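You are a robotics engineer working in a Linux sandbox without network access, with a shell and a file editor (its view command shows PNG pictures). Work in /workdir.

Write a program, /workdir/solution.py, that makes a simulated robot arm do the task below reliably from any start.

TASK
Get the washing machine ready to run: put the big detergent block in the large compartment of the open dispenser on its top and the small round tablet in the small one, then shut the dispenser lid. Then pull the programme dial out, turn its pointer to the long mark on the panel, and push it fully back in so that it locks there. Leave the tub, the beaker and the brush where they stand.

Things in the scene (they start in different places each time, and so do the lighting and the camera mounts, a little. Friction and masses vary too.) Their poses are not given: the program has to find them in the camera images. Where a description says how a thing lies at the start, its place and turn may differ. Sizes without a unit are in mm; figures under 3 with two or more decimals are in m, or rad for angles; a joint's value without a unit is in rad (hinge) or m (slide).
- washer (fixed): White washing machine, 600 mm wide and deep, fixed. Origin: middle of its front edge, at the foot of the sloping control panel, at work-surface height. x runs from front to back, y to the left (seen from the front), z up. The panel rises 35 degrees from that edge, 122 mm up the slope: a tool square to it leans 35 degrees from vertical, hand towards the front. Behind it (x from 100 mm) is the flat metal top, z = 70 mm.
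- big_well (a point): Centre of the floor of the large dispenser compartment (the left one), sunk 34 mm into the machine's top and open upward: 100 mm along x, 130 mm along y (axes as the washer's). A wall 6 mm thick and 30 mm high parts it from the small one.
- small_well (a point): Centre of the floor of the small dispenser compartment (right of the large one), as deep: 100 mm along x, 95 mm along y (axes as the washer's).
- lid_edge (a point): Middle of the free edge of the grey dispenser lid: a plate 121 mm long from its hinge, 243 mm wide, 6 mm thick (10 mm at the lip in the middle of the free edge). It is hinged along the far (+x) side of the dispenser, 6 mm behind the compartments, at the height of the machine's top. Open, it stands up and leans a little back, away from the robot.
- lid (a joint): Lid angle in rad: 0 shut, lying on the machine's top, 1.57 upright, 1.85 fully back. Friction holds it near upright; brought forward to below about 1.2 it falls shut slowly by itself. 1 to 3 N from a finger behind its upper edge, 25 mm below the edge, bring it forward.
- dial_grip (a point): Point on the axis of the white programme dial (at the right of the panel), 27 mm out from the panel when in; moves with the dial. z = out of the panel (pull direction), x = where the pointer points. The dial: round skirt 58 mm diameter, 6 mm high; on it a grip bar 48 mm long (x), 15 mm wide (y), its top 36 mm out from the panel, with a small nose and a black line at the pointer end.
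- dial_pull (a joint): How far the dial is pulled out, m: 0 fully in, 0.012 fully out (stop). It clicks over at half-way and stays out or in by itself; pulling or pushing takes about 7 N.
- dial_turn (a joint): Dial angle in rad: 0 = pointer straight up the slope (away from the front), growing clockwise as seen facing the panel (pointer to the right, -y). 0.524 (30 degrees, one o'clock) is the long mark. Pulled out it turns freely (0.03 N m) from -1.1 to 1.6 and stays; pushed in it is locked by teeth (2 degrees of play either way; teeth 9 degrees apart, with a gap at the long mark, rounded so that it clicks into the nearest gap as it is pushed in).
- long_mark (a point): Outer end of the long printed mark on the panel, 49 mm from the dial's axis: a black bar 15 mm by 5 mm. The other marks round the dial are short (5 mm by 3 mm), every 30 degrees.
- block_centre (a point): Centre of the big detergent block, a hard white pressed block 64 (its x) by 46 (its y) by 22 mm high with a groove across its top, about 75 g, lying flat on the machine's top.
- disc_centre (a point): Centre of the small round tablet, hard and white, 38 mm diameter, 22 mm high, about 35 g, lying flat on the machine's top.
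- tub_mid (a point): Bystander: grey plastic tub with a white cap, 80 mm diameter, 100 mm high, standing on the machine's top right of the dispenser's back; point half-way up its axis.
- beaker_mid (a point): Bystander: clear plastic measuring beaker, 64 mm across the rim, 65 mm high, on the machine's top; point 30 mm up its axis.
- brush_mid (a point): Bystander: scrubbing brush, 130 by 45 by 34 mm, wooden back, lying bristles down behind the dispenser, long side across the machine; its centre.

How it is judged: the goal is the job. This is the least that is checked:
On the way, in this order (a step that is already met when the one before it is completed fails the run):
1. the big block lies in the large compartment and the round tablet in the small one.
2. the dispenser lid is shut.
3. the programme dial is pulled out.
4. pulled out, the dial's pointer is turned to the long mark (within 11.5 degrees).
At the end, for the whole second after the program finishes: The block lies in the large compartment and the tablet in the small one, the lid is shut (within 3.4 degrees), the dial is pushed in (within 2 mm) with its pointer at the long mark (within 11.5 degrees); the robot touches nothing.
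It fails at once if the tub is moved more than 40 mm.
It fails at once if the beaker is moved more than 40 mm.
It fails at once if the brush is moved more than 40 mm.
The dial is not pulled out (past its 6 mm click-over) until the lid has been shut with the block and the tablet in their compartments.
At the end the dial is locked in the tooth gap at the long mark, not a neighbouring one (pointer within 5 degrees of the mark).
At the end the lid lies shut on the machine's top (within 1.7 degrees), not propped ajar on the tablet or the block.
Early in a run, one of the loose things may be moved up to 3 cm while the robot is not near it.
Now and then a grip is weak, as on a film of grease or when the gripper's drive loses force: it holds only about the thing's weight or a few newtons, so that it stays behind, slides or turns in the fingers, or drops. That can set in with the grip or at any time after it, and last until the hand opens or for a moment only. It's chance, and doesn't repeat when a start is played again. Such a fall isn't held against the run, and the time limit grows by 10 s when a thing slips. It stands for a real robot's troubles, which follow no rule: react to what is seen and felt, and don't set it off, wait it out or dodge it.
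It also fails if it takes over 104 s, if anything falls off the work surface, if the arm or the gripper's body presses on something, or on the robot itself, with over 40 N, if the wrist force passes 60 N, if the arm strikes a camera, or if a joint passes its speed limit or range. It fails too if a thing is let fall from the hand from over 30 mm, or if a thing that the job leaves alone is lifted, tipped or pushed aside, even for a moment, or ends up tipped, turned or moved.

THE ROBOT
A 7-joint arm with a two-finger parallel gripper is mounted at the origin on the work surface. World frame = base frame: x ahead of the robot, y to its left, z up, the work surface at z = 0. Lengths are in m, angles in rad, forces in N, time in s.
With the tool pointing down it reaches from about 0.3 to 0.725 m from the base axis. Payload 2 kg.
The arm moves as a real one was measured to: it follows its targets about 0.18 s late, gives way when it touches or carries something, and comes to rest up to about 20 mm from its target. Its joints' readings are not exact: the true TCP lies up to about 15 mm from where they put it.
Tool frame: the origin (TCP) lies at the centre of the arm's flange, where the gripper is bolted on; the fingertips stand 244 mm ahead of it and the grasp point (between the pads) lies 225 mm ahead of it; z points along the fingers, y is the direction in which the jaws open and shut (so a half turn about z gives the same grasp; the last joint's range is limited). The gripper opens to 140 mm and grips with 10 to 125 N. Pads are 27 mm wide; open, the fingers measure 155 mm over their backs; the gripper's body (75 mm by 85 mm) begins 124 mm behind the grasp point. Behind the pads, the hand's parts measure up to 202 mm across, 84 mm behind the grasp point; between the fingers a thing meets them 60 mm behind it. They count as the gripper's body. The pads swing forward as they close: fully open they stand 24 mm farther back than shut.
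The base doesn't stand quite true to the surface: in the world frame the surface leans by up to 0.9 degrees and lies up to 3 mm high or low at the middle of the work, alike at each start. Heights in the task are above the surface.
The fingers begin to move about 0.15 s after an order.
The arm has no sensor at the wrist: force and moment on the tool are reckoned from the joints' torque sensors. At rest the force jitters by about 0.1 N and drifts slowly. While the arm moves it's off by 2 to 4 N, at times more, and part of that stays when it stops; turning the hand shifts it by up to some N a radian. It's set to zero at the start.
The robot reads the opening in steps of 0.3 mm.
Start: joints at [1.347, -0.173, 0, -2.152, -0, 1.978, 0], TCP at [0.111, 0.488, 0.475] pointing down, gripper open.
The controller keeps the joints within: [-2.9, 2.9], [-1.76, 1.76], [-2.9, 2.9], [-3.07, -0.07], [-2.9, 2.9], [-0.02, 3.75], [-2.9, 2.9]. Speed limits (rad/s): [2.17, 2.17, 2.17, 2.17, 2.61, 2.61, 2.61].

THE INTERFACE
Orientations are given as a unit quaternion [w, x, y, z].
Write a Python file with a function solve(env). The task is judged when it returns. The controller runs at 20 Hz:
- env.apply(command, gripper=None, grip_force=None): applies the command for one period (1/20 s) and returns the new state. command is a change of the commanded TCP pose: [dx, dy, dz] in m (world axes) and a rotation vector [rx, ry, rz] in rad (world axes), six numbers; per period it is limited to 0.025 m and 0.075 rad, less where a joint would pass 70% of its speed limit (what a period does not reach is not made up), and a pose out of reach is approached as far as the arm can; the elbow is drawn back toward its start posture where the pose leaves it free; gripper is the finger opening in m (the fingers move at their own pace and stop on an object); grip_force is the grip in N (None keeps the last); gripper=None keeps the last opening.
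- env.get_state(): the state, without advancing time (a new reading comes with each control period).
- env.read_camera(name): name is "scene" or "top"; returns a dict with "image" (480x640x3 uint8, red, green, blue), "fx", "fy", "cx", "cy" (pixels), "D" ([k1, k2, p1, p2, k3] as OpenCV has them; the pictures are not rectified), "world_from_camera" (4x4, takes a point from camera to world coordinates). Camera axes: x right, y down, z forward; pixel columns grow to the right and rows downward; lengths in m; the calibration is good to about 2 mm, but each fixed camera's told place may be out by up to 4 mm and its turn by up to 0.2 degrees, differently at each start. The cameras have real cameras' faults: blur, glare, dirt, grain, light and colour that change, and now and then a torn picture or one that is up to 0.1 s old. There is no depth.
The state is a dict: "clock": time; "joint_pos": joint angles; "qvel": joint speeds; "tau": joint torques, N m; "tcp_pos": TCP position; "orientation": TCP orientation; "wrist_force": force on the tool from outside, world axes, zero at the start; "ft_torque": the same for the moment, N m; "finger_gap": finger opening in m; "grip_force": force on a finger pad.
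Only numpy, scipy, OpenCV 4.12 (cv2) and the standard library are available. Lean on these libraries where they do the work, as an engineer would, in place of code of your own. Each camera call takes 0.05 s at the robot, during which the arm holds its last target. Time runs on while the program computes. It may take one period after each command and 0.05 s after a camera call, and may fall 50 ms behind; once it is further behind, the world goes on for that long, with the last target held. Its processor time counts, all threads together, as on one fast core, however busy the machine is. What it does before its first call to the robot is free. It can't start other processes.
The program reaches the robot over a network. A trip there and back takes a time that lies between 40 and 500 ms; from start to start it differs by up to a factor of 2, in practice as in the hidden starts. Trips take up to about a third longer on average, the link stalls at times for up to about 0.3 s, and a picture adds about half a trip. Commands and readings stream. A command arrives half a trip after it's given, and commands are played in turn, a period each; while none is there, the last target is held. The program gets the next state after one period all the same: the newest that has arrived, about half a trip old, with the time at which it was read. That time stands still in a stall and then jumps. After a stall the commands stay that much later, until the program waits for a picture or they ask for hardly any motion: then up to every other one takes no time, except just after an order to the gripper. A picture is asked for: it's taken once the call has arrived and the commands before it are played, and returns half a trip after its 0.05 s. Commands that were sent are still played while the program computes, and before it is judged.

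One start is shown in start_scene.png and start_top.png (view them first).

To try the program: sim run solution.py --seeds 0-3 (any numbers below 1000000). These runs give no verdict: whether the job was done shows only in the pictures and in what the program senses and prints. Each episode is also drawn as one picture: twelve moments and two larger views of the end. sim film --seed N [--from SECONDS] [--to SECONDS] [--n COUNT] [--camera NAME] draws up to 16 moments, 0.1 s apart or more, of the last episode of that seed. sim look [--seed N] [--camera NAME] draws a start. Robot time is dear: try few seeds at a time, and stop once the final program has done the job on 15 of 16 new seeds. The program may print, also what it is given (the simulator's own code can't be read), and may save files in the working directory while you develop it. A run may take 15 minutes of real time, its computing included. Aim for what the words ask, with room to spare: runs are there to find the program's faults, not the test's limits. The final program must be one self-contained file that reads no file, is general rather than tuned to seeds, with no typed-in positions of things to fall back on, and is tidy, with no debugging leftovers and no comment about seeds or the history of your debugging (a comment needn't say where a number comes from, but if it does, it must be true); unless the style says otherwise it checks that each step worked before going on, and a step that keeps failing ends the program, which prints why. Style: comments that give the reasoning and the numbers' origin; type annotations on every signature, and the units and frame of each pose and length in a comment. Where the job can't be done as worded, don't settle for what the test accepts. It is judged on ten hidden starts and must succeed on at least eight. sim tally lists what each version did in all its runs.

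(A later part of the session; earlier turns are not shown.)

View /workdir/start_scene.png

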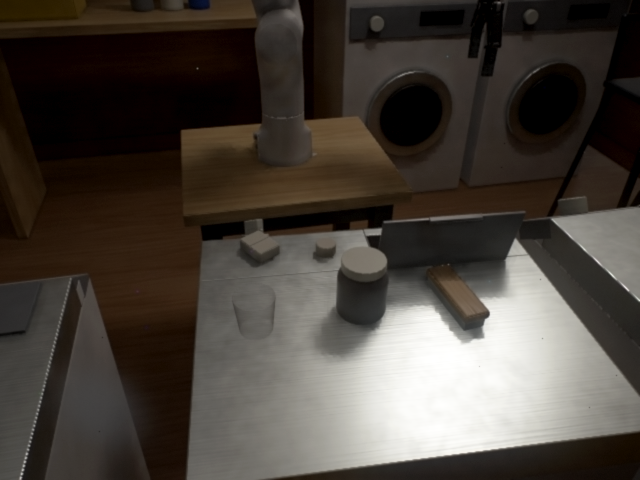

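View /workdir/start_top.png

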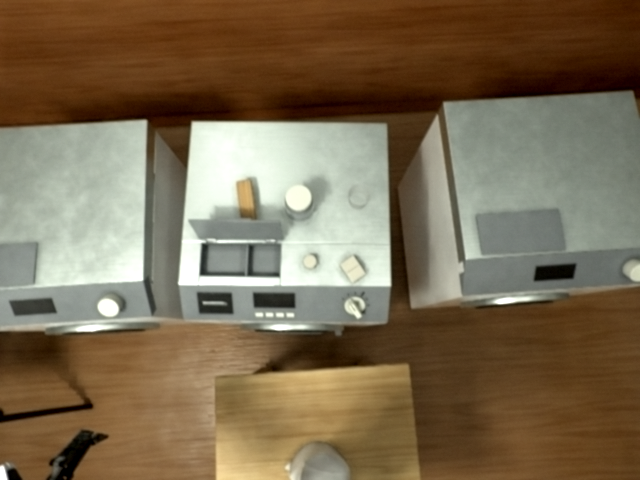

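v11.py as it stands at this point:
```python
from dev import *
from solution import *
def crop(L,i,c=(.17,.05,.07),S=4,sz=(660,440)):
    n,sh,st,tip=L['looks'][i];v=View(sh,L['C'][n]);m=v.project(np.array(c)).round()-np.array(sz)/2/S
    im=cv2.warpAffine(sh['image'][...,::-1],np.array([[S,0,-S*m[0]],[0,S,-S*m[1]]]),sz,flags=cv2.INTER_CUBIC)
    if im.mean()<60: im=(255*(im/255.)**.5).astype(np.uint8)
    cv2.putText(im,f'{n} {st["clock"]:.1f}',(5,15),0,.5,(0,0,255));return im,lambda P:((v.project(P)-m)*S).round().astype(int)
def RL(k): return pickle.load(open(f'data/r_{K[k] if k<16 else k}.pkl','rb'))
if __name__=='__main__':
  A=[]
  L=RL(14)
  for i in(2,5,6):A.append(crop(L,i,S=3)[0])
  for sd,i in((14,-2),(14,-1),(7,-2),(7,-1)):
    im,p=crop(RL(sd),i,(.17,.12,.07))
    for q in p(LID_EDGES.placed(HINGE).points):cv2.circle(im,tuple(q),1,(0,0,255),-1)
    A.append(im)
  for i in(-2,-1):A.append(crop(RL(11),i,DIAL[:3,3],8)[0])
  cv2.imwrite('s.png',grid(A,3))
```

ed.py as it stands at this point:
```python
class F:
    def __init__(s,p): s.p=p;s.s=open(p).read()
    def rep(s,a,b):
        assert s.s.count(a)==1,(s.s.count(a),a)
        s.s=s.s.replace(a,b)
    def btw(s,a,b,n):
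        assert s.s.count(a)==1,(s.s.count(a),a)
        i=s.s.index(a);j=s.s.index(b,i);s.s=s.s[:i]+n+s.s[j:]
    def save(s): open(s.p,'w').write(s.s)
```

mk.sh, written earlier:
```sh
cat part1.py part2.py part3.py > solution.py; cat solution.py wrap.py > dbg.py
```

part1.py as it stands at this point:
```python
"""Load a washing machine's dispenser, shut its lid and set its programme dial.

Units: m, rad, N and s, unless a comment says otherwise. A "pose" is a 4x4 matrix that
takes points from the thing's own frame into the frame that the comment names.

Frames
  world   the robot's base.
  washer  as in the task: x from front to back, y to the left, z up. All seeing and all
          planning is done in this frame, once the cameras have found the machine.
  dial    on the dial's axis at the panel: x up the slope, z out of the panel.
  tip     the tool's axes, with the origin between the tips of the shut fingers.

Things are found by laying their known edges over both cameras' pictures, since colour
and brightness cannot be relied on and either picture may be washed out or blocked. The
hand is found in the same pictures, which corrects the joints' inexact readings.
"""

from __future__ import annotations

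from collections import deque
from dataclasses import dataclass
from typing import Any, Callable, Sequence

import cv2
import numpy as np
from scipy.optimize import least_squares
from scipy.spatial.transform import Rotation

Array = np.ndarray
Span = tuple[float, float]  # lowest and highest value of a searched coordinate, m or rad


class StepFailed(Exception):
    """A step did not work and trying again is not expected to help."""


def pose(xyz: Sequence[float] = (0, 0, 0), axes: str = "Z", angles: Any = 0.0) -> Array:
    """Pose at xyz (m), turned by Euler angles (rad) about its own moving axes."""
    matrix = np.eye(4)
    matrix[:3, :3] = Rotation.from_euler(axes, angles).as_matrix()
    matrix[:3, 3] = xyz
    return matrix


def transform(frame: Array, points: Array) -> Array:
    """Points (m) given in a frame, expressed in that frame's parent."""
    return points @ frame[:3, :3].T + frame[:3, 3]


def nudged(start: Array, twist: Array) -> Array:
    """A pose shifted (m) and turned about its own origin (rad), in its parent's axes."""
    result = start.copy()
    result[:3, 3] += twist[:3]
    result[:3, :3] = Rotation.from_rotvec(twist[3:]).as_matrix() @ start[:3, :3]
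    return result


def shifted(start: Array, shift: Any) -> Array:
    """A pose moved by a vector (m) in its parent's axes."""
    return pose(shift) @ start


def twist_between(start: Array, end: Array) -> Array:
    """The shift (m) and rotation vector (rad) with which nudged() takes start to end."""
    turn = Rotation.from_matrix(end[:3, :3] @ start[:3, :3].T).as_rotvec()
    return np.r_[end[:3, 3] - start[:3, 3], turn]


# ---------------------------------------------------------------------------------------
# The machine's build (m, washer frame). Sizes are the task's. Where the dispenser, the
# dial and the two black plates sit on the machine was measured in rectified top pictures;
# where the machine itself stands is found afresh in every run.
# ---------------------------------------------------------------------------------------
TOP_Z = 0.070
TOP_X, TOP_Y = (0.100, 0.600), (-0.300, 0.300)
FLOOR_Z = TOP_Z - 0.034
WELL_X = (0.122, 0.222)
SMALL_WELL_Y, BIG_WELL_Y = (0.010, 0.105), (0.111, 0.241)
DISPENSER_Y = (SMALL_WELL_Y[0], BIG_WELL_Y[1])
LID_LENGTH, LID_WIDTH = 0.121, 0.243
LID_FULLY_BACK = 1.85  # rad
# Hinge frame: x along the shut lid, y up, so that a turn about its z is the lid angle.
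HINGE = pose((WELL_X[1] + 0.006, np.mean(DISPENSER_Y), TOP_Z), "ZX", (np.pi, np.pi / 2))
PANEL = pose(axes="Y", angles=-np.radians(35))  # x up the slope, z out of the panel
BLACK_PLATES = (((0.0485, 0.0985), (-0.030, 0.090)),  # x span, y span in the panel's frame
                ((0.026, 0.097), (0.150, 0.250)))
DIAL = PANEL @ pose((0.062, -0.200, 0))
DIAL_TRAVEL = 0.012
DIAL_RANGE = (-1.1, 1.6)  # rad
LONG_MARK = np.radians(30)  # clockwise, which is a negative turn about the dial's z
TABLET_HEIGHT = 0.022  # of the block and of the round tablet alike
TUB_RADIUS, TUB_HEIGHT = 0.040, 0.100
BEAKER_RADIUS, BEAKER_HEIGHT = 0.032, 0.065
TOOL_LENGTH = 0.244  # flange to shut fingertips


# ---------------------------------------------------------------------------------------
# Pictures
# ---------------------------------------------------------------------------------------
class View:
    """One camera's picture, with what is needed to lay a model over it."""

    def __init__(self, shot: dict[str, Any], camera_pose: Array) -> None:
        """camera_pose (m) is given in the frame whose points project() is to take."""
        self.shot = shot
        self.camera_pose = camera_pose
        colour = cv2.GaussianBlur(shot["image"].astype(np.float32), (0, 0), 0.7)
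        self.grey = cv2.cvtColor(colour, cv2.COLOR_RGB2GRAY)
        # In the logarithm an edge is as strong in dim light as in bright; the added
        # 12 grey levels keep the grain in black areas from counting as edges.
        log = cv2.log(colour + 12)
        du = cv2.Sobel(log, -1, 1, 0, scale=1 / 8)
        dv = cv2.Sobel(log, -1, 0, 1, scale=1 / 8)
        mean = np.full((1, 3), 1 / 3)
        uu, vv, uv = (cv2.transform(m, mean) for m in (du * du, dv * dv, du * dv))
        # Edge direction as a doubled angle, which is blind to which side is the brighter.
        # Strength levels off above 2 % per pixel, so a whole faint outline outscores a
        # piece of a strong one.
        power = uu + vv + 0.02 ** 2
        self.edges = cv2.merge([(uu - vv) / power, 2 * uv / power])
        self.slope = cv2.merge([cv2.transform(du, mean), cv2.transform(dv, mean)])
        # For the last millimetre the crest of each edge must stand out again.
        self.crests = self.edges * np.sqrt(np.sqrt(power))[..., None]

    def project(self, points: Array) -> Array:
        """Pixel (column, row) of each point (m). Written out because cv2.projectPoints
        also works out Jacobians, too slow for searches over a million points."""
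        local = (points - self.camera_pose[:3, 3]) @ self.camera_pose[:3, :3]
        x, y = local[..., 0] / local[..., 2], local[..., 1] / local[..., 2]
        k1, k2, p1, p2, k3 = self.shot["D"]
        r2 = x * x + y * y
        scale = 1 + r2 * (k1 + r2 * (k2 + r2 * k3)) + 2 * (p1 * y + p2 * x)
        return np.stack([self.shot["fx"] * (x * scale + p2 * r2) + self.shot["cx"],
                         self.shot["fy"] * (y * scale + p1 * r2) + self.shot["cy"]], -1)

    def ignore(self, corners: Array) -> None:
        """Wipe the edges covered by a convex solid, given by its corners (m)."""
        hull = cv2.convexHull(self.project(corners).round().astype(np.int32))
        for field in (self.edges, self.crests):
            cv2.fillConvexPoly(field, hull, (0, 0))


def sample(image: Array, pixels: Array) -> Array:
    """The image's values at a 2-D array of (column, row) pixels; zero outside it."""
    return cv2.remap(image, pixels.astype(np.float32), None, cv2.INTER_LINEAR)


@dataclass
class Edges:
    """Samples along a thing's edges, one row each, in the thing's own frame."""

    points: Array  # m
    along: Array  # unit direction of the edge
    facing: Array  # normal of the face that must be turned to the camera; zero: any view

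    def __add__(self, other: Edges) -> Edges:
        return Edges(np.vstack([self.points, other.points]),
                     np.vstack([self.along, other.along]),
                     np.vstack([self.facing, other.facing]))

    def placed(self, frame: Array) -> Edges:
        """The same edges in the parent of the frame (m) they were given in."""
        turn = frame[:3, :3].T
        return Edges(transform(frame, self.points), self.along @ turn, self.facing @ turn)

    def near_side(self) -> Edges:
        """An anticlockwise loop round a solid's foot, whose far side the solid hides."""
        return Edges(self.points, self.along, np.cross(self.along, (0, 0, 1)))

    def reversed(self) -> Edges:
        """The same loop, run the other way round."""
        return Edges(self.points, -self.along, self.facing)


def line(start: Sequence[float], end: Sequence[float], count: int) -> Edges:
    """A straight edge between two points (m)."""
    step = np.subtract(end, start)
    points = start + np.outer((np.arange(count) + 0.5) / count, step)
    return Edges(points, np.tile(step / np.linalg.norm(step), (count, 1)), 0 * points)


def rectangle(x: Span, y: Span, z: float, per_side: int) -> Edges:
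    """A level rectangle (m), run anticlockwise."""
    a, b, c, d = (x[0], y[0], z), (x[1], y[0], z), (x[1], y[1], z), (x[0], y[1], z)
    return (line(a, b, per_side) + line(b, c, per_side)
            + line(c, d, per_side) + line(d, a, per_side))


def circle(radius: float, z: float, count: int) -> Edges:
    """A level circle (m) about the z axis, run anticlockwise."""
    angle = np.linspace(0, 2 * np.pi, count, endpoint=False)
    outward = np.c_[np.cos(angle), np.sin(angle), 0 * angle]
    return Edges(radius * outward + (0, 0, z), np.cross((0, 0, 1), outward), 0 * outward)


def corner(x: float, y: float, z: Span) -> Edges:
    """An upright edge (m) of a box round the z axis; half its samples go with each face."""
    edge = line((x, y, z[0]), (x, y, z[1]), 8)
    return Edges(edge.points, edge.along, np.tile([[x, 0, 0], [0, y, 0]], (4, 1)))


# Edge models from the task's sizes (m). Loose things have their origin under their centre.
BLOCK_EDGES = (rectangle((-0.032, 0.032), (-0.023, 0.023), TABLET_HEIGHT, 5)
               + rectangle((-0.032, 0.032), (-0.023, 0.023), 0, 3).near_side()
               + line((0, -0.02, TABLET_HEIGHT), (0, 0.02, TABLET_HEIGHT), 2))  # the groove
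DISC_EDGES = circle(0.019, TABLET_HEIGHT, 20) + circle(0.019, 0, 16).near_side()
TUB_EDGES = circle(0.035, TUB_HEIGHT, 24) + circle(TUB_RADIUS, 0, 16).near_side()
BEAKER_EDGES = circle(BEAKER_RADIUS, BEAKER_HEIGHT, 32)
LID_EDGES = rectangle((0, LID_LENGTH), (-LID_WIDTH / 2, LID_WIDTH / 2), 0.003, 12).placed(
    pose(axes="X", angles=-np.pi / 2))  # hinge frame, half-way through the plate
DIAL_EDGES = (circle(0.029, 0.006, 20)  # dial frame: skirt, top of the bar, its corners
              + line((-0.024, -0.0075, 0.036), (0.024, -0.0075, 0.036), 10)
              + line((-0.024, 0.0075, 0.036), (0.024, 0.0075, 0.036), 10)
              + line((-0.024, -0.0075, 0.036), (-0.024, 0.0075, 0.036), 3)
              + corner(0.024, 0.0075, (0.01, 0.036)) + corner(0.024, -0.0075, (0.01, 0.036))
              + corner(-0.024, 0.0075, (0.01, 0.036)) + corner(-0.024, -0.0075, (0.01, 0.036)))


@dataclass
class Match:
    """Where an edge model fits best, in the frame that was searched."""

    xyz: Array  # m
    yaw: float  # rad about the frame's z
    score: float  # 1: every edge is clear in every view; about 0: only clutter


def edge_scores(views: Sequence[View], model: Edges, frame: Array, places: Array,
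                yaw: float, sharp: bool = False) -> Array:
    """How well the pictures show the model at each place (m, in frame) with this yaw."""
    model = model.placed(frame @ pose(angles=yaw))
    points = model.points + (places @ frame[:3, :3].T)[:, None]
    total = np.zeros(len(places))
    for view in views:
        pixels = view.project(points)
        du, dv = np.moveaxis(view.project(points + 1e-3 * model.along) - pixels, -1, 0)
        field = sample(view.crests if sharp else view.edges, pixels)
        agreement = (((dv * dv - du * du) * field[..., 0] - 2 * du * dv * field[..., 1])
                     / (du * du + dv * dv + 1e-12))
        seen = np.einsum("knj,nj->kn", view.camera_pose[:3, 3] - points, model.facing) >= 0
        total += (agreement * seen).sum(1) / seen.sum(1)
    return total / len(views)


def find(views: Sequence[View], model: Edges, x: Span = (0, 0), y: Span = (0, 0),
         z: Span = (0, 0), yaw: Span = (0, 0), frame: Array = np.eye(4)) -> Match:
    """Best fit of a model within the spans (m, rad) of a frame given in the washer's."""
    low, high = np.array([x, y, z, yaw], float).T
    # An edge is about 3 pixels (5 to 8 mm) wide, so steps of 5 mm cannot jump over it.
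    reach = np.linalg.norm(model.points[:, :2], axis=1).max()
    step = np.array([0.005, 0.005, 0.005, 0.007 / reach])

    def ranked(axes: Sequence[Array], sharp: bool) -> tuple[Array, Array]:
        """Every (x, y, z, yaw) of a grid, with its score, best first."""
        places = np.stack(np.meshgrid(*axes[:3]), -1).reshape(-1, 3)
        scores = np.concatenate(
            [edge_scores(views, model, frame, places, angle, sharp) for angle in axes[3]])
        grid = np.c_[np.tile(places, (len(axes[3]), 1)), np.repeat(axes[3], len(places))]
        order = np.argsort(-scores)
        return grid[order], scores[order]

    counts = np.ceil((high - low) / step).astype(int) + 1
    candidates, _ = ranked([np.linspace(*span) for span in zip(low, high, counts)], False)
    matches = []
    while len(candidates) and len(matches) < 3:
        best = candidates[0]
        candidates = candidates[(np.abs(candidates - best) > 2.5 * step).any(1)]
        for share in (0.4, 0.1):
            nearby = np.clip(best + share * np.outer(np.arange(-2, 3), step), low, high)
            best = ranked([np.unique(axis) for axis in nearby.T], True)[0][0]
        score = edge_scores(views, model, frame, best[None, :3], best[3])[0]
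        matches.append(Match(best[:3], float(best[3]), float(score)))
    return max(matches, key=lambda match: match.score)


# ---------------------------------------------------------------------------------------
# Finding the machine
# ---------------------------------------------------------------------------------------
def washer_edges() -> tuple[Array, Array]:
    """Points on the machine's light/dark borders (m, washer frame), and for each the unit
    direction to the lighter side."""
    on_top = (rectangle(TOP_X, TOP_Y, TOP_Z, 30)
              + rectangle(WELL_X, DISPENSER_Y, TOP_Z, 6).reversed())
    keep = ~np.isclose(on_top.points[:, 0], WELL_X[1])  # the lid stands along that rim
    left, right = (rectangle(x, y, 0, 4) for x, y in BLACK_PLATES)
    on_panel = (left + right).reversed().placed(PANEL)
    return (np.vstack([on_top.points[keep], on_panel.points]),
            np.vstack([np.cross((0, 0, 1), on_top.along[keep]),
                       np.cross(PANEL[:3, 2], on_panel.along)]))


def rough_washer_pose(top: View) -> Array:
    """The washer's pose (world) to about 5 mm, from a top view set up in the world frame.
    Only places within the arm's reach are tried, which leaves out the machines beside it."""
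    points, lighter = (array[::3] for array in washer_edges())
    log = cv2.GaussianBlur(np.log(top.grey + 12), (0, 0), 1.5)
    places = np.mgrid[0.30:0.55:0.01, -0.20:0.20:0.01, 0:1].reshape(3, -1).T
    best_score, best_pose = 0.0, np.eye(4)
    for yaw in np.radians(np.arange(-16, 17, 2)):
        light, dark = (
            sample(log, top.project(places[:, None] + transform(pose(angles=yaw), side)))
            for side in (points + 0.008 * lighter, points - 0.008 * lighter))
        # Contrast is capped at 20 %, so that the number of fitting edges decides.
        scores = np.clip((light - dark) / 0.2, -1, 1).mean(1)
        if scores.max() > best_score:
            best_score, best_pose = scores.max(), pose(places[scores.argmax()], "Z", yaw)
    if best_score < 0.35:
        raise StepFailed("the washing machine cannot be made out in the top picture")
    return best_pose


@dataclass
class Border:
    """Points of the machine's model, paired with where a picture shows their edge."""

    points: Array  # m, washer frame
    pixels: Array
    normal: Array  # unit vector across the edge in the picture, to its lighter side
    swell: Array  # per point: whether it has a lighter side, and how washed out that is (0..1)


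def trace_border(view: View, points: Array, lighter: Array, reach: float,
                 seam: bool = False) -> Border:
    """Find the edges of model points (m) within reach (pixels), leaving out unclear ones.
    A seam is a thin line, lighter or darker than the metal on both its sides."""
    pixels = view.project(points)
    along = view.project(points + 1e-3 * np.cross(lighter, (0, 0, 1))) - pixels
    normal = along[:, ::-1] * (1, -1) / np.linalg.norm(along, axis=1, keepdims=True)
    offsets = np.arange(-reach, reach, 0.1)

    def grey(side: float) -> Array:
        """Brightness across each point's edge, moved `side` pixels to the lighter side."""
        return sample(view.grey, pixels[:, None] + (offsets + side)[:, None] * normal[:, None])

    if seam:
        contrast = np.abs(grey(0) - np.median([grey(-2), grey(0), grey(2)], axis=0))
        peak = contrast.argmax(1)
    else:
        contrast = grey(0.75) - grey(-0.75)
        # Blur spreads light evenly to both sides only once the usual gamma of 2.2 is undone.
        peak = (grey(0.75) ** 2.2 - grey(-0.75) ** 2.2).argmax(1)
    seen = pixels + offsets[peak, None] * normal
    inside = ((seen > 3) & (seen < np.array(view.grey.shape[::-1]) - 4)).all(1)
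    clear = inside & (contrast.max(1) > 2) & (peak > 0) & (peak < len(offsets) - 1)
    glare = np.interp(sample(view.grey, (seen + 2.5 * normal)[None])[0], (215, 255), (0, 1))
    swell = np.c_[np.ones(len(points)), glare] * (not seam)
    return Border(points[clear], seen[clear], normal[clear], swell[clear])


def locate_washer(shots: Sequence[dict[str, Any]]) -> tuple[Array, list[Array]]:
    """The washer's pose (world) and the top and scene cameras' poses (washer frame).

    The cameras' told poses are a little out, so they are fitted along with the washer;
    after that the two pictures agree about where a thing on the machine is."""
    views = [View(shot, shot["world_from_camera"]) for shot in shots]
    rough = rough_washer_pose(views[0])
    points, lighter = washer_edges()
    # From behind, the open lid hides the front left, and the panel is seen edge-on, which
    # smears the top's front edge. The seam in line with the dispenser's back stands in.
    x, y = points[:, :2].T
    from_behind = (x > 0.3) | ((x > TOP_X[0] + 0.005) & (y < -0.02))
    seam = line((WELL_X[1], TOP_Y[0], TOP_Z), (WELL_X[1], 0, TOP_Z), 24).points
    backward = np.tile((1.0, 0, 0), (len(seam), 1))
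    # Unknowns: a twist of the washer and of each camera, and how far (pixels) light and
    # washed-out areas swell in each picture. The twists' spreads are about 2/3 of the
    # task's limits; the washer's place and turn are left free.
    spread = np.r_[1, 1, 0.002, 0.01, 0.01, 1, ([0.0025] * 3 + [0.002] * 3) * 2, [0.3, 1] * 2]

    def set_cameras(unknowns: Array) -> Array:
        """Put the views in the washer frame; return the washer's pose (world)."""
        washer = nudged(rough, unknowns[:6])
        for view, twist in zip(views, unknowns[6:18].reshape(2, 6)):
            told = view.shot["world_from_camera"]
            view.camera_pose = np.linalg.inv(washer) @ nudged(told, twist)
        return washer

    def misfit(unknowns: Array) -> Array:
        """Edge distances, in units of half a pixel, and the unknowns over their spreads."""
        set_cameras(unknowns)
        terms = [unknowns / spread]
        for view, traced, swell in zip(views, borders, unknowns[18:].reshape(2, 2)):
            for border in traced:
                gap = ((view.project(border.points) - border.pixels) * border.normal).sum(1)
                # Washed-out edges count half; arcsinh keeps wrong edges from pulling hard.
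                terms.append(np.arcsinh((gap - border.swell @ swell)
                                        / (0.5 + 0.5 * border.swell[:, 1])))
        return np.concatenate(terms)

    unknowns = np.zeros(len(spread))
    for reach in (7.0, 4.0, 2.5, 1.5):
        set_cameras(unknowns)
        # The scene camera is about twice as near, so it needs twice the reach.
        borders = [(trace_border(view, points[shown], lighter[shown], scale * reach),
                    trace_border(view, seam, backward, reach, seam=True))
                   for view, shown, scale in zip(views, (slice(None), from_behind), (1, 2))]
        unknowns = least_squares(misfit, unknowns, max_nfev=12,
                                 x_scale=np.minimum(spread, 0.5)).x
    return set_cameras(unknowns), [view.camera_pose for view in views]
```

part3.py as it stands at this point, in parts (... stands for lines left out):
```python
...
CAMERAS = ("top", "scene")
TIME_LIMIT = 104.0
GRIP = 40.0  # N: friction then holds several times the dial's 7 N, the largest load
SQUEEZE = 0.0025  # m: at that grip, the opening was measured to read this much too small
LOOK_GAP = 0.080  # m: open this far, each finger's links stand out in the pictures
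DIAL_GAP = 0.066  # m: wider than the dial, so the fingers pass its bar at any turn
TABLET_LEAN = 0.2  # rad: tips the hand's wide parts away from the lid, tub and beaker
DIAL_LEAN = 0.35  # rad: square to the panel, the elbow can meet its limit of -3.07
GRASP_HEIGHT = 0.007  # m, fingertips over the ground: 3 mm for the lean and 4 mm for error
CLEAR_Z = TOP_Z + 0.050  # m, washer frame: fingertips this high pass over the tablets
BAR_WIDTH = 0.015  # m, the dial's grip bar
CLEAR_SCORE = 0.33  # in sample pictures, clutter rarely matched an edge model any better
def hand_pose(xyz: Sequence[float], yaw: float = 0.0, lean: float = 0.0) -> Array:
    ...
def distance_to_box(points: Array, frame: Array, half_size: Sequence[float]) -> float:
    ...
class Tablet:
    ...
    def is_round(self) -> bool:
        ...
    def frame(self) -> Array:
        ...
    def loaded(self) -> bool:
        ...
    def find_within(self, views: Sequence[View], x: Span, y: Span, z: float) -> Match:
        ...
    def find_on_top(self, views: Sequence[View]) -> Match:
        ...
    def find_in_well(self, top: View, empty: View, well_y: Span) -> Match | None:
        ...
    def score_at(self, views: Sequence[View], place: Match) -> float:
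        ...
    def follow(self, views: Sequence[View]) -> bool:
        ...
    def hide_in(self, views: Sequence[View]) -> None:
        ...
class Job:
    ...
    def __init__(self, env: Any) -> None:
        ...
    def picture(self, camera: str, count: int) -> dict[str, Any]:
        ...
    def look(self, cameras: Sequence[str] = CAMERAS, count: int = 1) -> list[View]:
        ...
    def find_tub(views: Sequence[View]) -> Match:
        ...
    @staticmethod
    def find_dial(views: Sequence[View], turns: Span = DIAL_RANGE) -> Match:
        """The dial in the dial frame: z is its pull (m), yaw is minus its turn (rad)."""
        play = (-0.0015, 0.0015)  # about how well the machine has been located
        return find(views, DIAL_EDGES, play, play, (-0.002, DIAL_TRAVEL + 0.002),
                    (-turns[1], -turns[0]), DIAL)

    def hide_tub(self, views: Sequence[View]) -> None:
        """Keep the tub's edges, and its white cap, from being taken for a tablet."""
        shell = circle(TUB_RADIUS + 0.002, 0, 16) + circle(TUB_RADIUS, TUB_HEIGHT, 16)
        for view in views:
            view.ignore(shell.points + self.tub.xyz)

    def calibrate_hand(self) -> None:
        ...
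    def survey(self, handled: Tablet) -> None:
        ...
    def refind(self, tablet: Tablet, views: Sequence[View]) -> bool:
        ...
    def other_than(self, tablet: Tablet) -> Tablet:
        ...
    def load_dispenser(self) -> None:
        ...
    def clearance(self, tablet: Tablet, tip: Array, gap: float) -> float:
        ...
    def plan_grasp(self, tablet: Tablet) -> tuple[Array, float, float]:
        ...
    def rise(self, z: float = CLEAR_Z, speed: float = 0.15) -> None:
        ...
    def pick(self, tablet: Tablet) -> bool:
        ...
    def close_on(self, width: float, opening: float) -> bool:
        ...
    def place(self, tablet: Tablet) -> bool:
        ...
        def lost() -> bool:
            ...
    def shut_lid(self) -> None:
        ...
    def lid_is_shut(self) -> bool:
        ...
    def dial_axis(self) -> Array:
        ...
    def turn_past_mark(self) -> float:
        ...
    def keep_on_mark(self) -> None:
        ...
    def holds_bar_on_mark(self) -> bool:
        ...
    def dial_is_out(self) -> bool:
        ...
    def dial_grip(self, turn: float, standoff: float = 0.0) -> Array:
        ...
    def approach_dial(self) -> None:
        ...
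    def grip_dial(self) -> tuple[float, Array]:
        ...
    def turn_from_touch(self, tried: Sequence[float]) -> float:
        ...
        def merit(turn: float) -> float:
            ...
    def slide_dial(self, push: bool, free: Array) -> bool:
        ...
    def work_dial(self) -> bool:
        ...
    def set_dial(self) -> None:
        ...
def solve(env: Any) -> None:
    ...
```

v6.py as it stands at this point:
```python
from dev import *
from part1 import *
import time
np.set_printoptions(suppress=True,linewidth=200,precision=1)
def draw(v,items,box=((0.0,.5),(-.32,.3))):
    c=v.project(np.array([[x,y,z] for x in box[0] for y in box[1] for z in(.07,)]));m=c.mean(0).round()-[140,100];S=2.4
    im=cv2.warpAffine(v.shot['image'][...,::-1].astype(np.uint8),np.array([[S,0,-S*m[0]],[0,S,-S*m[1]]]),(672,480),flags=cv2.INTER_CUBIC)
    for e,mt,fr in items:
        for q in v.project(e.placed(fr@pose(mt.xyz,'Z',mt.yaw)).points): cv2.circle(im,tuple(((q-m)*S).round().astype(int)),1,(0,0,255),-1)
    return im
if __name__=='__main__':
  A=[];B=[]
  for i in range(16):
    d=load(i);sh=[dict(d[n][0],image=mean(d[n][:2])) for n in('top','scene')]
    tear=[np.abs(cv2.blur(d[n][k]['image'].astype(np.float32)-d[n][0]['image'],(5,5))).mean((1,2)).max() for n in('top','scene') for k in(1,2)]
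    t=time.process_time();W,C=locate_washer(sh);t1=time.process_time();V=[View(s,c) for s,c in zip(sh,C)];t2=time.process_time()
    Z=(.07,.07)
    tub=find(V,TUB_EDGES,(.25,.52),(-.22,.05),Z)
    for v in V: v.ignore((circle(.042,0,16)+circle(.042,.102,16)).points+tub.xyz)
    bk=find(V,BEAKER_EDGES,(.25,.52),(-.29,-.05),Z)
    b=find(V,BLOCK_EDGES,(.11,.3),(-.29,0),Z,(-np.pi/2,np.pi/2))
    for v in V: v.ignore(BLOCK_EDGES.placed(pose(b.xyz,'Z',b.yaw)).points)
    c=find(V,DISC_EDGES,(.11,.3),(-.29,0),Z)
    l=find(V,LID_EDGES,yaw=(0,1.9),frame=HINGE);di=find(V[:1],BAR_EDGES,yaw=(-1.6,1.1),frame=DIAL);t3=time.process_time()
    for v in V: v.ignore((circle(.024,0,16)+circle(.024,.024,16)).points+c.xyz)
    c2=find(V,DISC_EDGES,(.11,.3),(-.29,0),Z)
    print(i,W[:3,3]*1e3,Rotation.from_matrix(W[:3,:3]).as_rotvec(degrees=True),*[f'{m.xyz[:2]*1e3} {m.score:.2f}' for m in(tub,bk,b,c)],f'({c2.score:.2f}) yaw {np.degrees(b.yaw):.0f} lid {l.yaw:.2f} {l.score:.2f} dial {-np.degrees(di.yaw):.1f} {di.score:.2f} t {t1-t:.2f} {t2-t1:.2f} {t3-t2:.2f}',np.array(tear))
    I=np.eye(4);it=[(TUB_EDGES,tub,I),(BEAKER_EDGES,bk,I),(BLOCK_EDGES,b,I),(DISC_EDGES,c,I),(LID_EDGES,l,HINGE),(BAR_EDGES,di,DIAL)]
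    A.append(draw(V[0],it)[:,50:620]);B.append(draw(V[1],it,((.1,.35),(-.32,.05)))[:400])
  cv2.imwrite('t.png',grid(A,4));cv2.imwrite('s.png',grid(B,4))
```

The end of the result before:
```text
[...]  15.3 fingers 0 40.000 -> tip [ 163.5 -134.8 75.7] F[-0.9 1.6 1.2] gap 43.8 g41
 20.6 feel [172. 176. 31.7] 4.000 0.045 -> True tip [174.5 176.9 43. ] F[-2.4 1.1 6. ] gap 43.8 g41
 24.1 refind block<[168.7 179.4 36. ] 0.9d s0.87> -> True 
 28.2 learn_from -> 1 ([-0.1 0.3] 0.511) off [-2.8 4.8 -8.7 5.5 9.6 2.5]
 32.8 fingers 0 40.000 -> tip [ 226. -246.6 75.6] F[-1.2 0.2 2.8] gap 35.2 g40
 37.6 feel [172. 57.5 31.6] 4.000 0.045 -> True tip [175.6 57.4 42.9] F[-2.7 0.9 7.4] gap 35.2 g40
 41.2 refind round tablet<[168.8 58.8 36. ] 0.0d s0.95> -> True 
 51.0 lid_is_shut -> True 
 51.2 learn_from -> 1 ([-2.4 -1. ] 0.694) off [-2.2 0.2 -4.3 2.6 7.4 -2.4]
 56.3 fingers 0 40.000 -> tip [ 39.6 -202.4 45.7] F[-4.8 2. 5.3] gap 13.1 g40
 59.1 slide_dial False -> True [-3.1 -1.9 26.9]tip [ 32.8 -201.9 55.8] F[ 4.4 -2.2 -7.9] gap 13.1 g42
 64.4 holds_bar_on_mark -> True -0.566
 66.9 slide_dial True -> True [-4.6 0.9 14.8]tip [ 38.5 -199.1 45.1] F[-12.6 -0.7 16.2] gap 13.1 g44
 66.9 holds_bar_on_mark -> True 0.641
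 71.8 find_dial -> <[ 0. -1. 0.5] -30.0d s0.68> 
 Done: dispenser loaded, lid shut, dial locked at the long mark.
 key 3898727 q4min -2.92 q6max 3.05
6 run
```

```bash
cd /workdir; export OMP_NUM_THREADS=1 OPENBLAS_NUM_THREADS=1; cat > v16.py <<'E'
from v11 import *
import sys
from scipy.optimize import minimize
np.set_printoptions(suppress=True,linewidth=200,precision=1)
def photo(v,a,dx,dy,sig,m):
    T=DIAL@pose((dx,dy,0),'Z',-a);n=36;F=8
    lab=np.zeros((n*F,n*F),np.uint8)
    def fill(P,k): cv2.fillConvexPoly(lab,cv2.convexHull((((v.project(transform(T,np.array(P)))-m+.5)*F-.5)*16).round().astype(np.int32)),k,8,4)
    fill(circle(.0288,.006,40).points,1)
    c=transform(np.linalg.inv(T),v.camera_pose[:3,3]);w=.0073;l=.0238;s=np.sign(c[1])
    fill([(x,s*w,z) for x in(-l,l) for z in(.006,.036)],2);fill([(l,y,z) for y in(-w,w) for z in(.006,.036)],3)
    fill([(x,y,.036) for x in(-l,l) for y in(-w,w)],4);fill([(x,y,.036) for x in(.002,.022) for y in(-.001,.001)],5)
    B=np.stack([cv2.GaussianBlur(cv2.resize((lab==k).astype(np.float32),(n,n),interpolation=cv2.INTER_AREA),(0,0),sig).ravel() for k in range(6)],1)
    I=(v.shot['image'][m[1]:m[1]+n,m[0]:m[0]+n].mean(2).ravel()/255)**2
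    return ((B@np.linalg.lstsq(B,I,rcond=None)[0]-I)**2).sum()/I.var()/len(I)
A=[]
for k in map(int,sys.argv[1:]):
    L=RL(k);V=[View(l[1],L['C'][l[0]]) for l in L['looks'][-2:]];v=V[0]
    m=(v.project(transform(DIAL,np.array([0,0,.015]))).round()-18).astype(int)
    r=min((minimize(lambda p:photo(v,np.radians(p[0]*3),p[1]/1e3,p[2]/1e3,1.0,m),[a/3,0,0],method='Nelder-Mead',options=dict(initial_simplex=np.array([a/3,0,0])+np.r_[np.zeros((1,3)),np.eye(3)],maxfev=90)) for a in(22,38)),key=lambda r:r.fun)
    e=(-.003,.003);print(k,'photo',r.x*[3,1,1],round(r.fun,3),'top/scene',[round(-np.degrees(find([w],DIAL_EDGES,e,e,e,(-.9,-.2),DIAL).yaw)) for w in V])
    X,Y=np.meshgrid(np.arange(.07,-.04,-.0003),np.arange(.05,-.05,-.0003),indexing='ij')
    im=sample(v.shot['image'].astype(np.float32),v.project(transform(DIAL@pose(angles=-LONG_MARK),np.stack([X,Y,0*X+.036],-1))))
    uv=v.project(transform(DIAL@pose(angles=-LONG_MARK),np.stack([X,Y,0*X+.036],-1))).astype(np.float32)
    im=cv2.normalize(cv2.remap(v.shot['image'].astype(np.float32),uv,None,cv2.INTER_LANCZOS4),None,0,255,cv2.NORM_MINMAX).astype(np.uint8)[...,::-1].copy()
    im[::6,[142,192]]=(0,0,255);A.append(im)
cv2.imwrite('t.png',grid(A,6))
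E
python3 v16.py $(grep -o 'key [0-9]*' log_20-25.txt | cut -c5-) 0 1 4 14
```

View /workdir/t.png

```text
3928436 photo [30.3  0.7 -0.4] 0.335 top/scene [35, 28]
4200470 photo [25.2  3.9  2.4] 0.336 top/scene [42, 26]
3897774 photo [46.3  1.3  0. ] 0.221 top/scene [41, 52]
4004813 photo [28.6  3.   2. ] 0.328 top/scene [49, 30]
3894167 photo [49.1  3.   0.7] 0.439 top/scene [37, 33]
3898727 photo [27.2  2.9  0.7] 0.096 top/scene [46, 29]
0 photo [14.8  0.   4.8] 0.162 top/scene [41, 31]
1 photo [35.9  0.8  0.1] 0.176 top/scene [29, 32]
4 photo [31.4  1.1 -0.7] 0.088 top/scene [25, 21]
14 photo [28.   3.3  1. ] 0.621 top/scene [28, 29]
```

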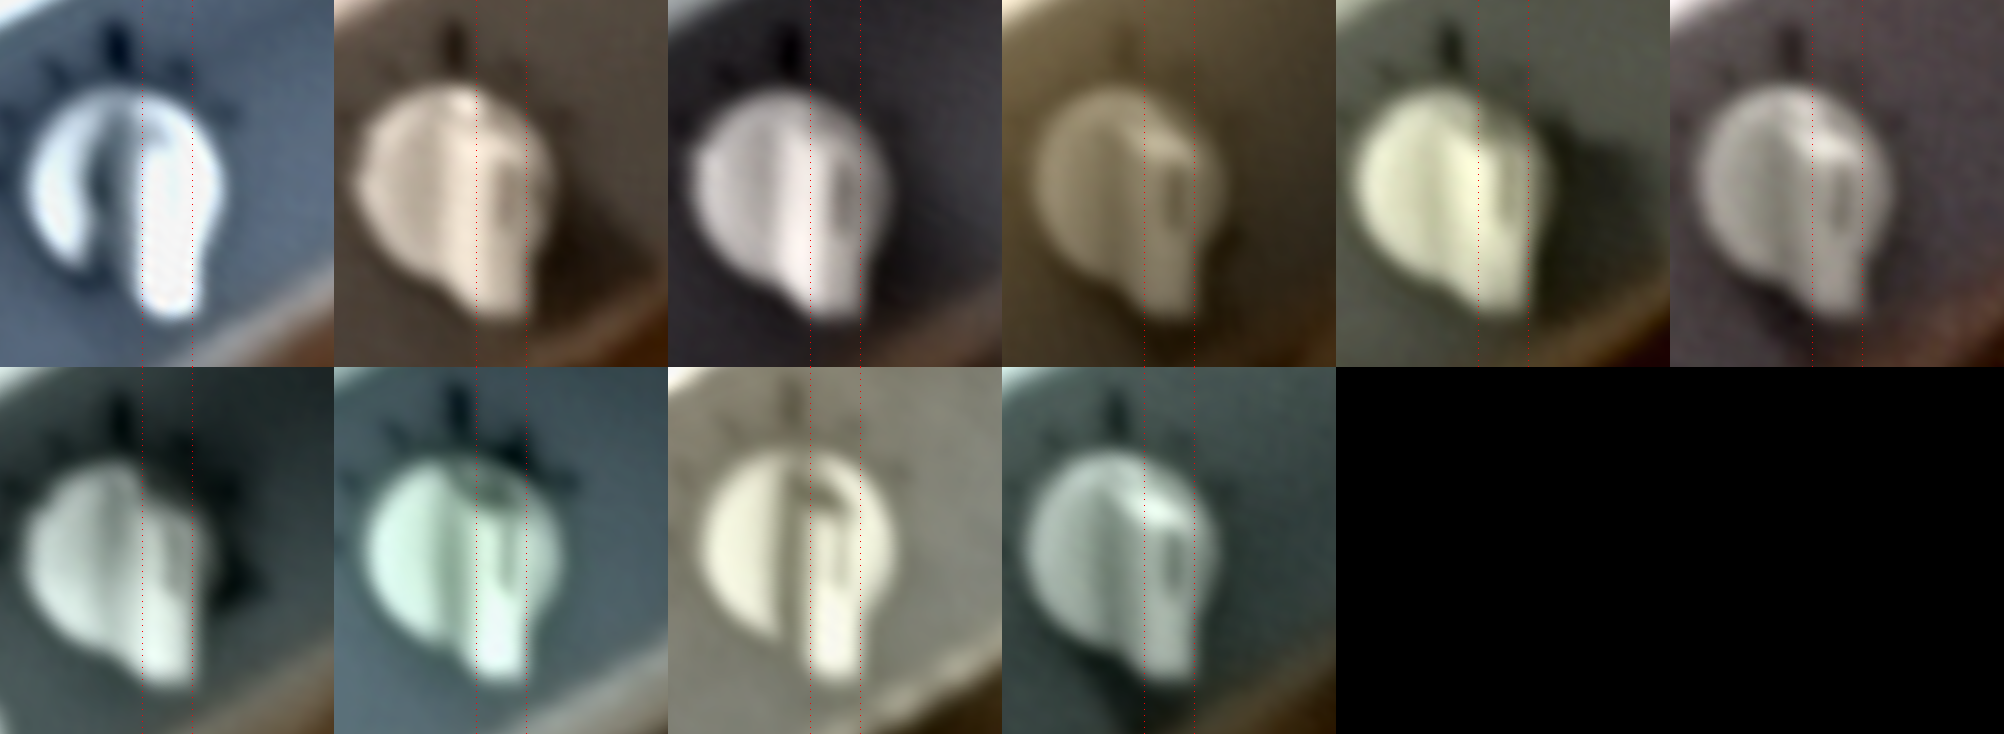

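```bash
cd /workdir; export OMP_NUM_THREADS=1 OPENBLAS_NUM_THREADS=1; cat > v17.py <<'E'
from v11 import *
import sys,functools,operator
np.set_printoptions(suppress=True,linewidth=220,precision=0)
ks=list(map(int,sys.argv[1:]));E=[];S=[]
for k in ks:
    L=RL(k);W,C=locate_washer([l[1] for l in L['looks'][:2]]);V=[View(l[1],c) for l,c in zip(L['looks'][-2:],C)];E.append((V,Job.find_dial(V)))
    if k>16: V=[View(l[1],c) for l,c in zip(L['looks'][:2],C)];S.append((V,Job.find_dial(V)))
for d in map(load,range(16)):
    sh=[dict(d[n][0],image=np.median([c['image'] for c in d[n][:3]],0)) for n in('top','scene')];W,C=locate_washer(sh);V=[View(a,c) for a,c in zip(sh,C)];S.append((V,Job.find_dial(V)))
def rep(n,e,s):
    e=np.array(e);s=np.array(s);print(n,e,'%.1f'%np.sqrt(np.mean((e-30.5)**2)),s,'%.1f'%np.sqrt(np.mean(((s-30+4.5)%9-4.5)**2)))
rep('now',*[[-np.degrees(m.yaw) for V,m in X] for X in(E,S)])
for hl in(.008,.012,.015):
 for pw in(1,2):
  def est(V,m):
    v=V[0];yaw=m.yaw
    for _ in range(3):
        T=DIAL@pose((0,0,0),'Z',yaw)
        P=np.array([(x,y,z) for x in np.linspace(-hl,hl,9) for y,z in [(y,.036) for y in np.linspace(-.009,.009,9)]+[(y,z) for y in(-.0075,.0075) for z in np.linspace(.004,.03,6)]])
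        P=transform(T,P);g=sample(v.slope,v.project(P)[None])[0];c=P.mean(0);J=(v.project(c+1e-3*T[:3,:2].T)-v.project(c))
        g=g@J.T;z=g[:,1]-1j*g[:,0];w=(z**2/(abs(z)+1e-9)**(2-pw)).sum();yaw+=np.angle(w)/2
    return -np.degrees(yaw)
  rep((hl,pw),*[[est(*a) for a in X] for X in(E,S)])
E
python3 v17.py $(grep -o 'key [0-9]*' log_20-25.txt | cut -c5-) 0 1 4 14
```

```text
now [29. 37. 37. 30. 36. 30. 33. 33. 24. 29.] 4.2 [-40. -17.  -6. -14. -18. -52. -41. -36. -23. -26. -30.  -7. -11. -40. -22. -33. -37. -23. -41. -24. -63. -34.] 2.1
(0.008, 1) [31. 31. 29. 31. 28. 33. 19. 27. 35. 26.] 4.6 [ -58.  -14.   -5.  -13.  -18.  -44.  -46.  -42.  -22.  -19.  -42.  -12.  -15.  -42.  -13.  -32.  -44. -127.  -30.  -23.  -40.  -31.] 2.4
(0.008, 2) [30. 34. 30. 37. 33. 41. 20. 32. 35. 30.] 5.5 [-60. -12.  -2. -16. -15. -45. -47. -42. -20. -21. -41.  -9. -17. -50. -16. -31. -45.  49. -33. -24. -41. -35.] 2.2
(0.012, 1) [32. 32. 30. 32. 29. 31. 20. 27. 35. 27.] 4.2 [-53. -14.  -6. -13. -17. -44. -44. -40. -22. -20. -42. -12. -16. -41. -13. -32. -43.  62. -30. -24. -39. -31.] 2.2
(0.012, 2) [30. 33. 31. 37. 34. 39. 21. 30. 34. 30.] 4.8 [-60. -12.  -5. -15. -15. -44. -44. -41. -21. -21. -40.  -9. -17. -46. -16. -32. -44.  71. -32. -24. -40. -35.] 2.2
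(0.015, 1) [32. 32. 31. 32. 30. 30. 19. 26. 35. 27.] 4.4 [-50. -14.  -7. -14. -17. -44. -41. -39. -21. -19. -41. -12. -15. -40. -13. -32. -43. -55. -30. -23. -39. -31.] 2.3
(0.015, 2) [30. 34. 32. 37. 34. 36. 21. 28. 34. 30.] 4.5 [-58. -13.  -7. -15. -15. -44. -42. -39. -21. -20. -38. -10. -17. -44. -15. -31. -42. -49. -32. -23. -40. -34.] 2.1
```

```bash
cd /workdir; export OMP_NUM_THREADS=1 OPENBLAS_NUM_THREADS=1; python3 - <<'E'
from ed import F
f=F('part1.py')
f.rep('''

@dataclass
class Match''','''
# The bar's top, black line, side and shadow make streaks that all run along its middle.
BAR_STREAKS = sum((line((-0.016, y, z), (0.016, y, z), 8) for y, z in (
    (-0.008, 0.036), (-0.005, 0.036), (-0.002, 0.036), (0.002, 0.036), (0.005, 0.036),
    (0.008, 0.036), (0.0075, 0.025), (0.0075, 0.015), (0.0075, 0.005), (-0.0075, 0.015))),
    line((-0.016, -0.0075, 0.005), (0.016, -0.0075, 0.005), 8))


@dataclass
class Match''');f.s=f.s.replace("0.036)))\n\n# The bar's top","0.036)))\n# The bar's top");f.save()
f=F('part3.py')
f.btw("        return find(views, DIAL_EDGES","    def hide_tub",'''        low, high = -turns[1], -turns[0]
        dial = find(views, DIAL_EDGES, play, play, (-0.002, DIAL_TRAVEL + 0.002), (low, high), DIAL)
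        # Where one side of the bar has no contrast the outline fits askew. The streaks'
        # direction errs in other ways, so the mean of the two is the better reading.
        near = (max(low, dial.yaw - 0.4), min(high, dial.yaw + 0.4))
        streaks = find(views[:1], BAR_STREAKS, yaw=near, frame=DIAL @ pose(dial.xyz))
        if streaks.score > CLEAR_SCORE:
            dial.yaw = (dial.yaw + streaks.yaw) / 2
        return dial

''');f.save()
E
sh mk.sh; KS=$(grep -o 'key [0-9]*' log_20-25.txt | cut -c5-); python3 v17.py $KS 0 1 4 14 2>&1| head -1; cat > v18.py <<'E'
from v11 import *
import sys
np.set_printoptions(suppress=True,linewidth=220,precision=0)
SH=[[dict(d[n][0],image=np.median([c['image'] for c in d[n][:3]],0)) for n in('top','scene')] for d in map(load,range(16))]+[[l[1] for l in RL(int(k))['looks'][:2]] for k in sys.argv[1:]]
for i,sh in enumerate(SH):
    W,C=locate_washer(sh);V=[View(a,c) for a,c in zip(sh,C)];j=Job.__new__(Job);j.tub=j.find_tub(V);j.hide_tub(V);o=[j.tub]
    for t in(Tablet("b",BLOCK_EDGES,(.064,.046),BIG_WELL_Y),Tablet("r",DISC_EDGES,(.038,.038),SMALL_WELL_Y)): t.seen=t.find_on_top(V);t.hide_in(V);o.append(t.seen)
    for e in(BEAKER_EDGES,BEAKER_EDGES+circle(.025,.002,32)): o.append(find(V,e,(.25,.5),(-.28,0),(.07,.07)))
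    print(i,*[f'{m.xyz[:2]*1e3} {m.score:.2f}' for m in o])
L=RL(4004813);A=[]
for i in range(9):
    im,p=crop(L,i,(.16,-.1,.08),5,(400,330))
    for q in p(DISC_EDGES.points[:20]+(.145,-.096,.07)):cv2.circle(im,tuple(q),1,(0,0,255),-1)
    A.append(im)
cv2.imwrite('t.png',grid(A,5))
E
python3 v18.py $KS
```

View /workdir/t.png

```text
now [31. 34. 35. 27. 32. 30. 28. 31. 31. 27.] 2.4 [-40. -17.  -7. -13. -18. -47. -40. -38. -24. -26. -35.  -9. -13. -40. -19. -33. -37. -23. -35. -24. -52. -33.] 2.3
0 [370. -74.] 0.87 [ 176. -168.] 0.84 [ 225. -252.] 0.76 [ 322. -209.] 0.44 [ 322. -209.] 0.43
1 [302. -78.] 0.87 [ 206. -220.] 0.77 [ 214. -129.] 0.77 [ 378. -196.] 0.39 [ 379. -197.] 0.38
2 [324. -98.] 0.77 [ 160. -173.] 0.78 [ 169. -258.] 0.77 [ 303. -202.] 0.27 [ 302. -202.] 0.28
3 [293. -75.] 0.71 [ 189. -114.] 0.68 [ 169. -262.] 0.80 [ 326. -213.] 0.48 [ 324. -214.] 0.39
4 [374. -73.] 0.85 [184. -76.] 0.63 [ 191. -174.] 0.53 [ 334. -225.] 0.28 [ 343. -227.] 0.29
5 [346. -85.] 0.77 [ 201. -176.] 0.82 [201. -95.] 0.68 [ 343. -203.] 0.31 [ 343. -203.] 0.31
6 [398. -72.] 0.74 [220. -70.] 0.77 [ 205. -268.] 0.63 [470. -91.] 0.26 [ 303. -237.] 0.29
7 [352. -74.] 0.65 [ 178. -113.] 0.76 [ 218. -194.] 0.76 [ 288. -235.] 0.57 [ 288. -235.] 0.48
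8 [352. -62.] 0.81 [ 150. -113.] 0.72 [ 225. -217.] 0.56 [ 320. -228.] 0.40 [ 321. -228.] 0.47
9 [306. -37.] 0.62 [ 201. -146.] 0.57 [ 165. -248.] 0.48 [ 366. -157.] 0.32 [ 366. -158.] 0.19
10 [383. -42.] 0.75 [168. -74.] 0.72 [ 135. -224.] 0.56 [ 334. -188.] 0.31 [ 344. -190.] 0.35
11 [301. -70.] 0.42 [ 192. -144.] 0.55 [ 152. -213.] 0.66 [ 276. -156.] 0.20 [ 270. -156.] 0.12
12 [350. -68.] 0.77 [ 169. -126.] 0.71 [ 140. -228.] 0.49 [ 370. -187.] 0.45 [ 369. -185.] 0.44
13 [352. -27.] 0.85 [ 152. -153.] 0.84 [ 183. -258.] 0.81 [ 325. -189.] 0.48 [ 325. -189.] 0.43
14 [328. -94.] 0.47 [ 221. -101.] 0.43 [ 142. -206.] 0.56 [265. -54.] 0.24 [264. -48.] 0.20
15 [339. -57.] 0.82 [ 214. -182.] 0.69 [ 152. -253.] 0.63 [ 330. -210.] 0.29 [ 330. -209.] 0.24
16 [339. -49.] 0.78 [ 174. -253.] 0.67 [ 174. -101.] 0.59 [ 362. -226.] 0.45 [ 364. -226.] 0.45
17 [310. -40.] 0.61 [ 190. -114.] 0.76 [ 194. -258.] 0.81 [ 328. -145.] 0.58 [ 328. -145.] 0.48
18 [351. -70.] 0.61 [ 167. -201.] 0.69 [ 229. -146.] 0.68 [ 377. -227.] 0.45 [ 376. -228.] 0.39
19 [314. -82.] 0.60 [ 210. -236.] 0.70 [145. -96.] 0.49 [400. -87.] 0.16 [250. -50.] 0.16
20 [299. -80.] 0.82 [ 182. -254.] 0.70 [ 141. -100.] 0.59 [ 272. -150.] 0.34 [ 302. -236.] 0.31
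21 [378. -62.] 0.68 [ 160. -134.] 0.63 [ 222. -246.] 0.57 [ 334. -211.] 0.30 [ 334. -210.] 0.25
```

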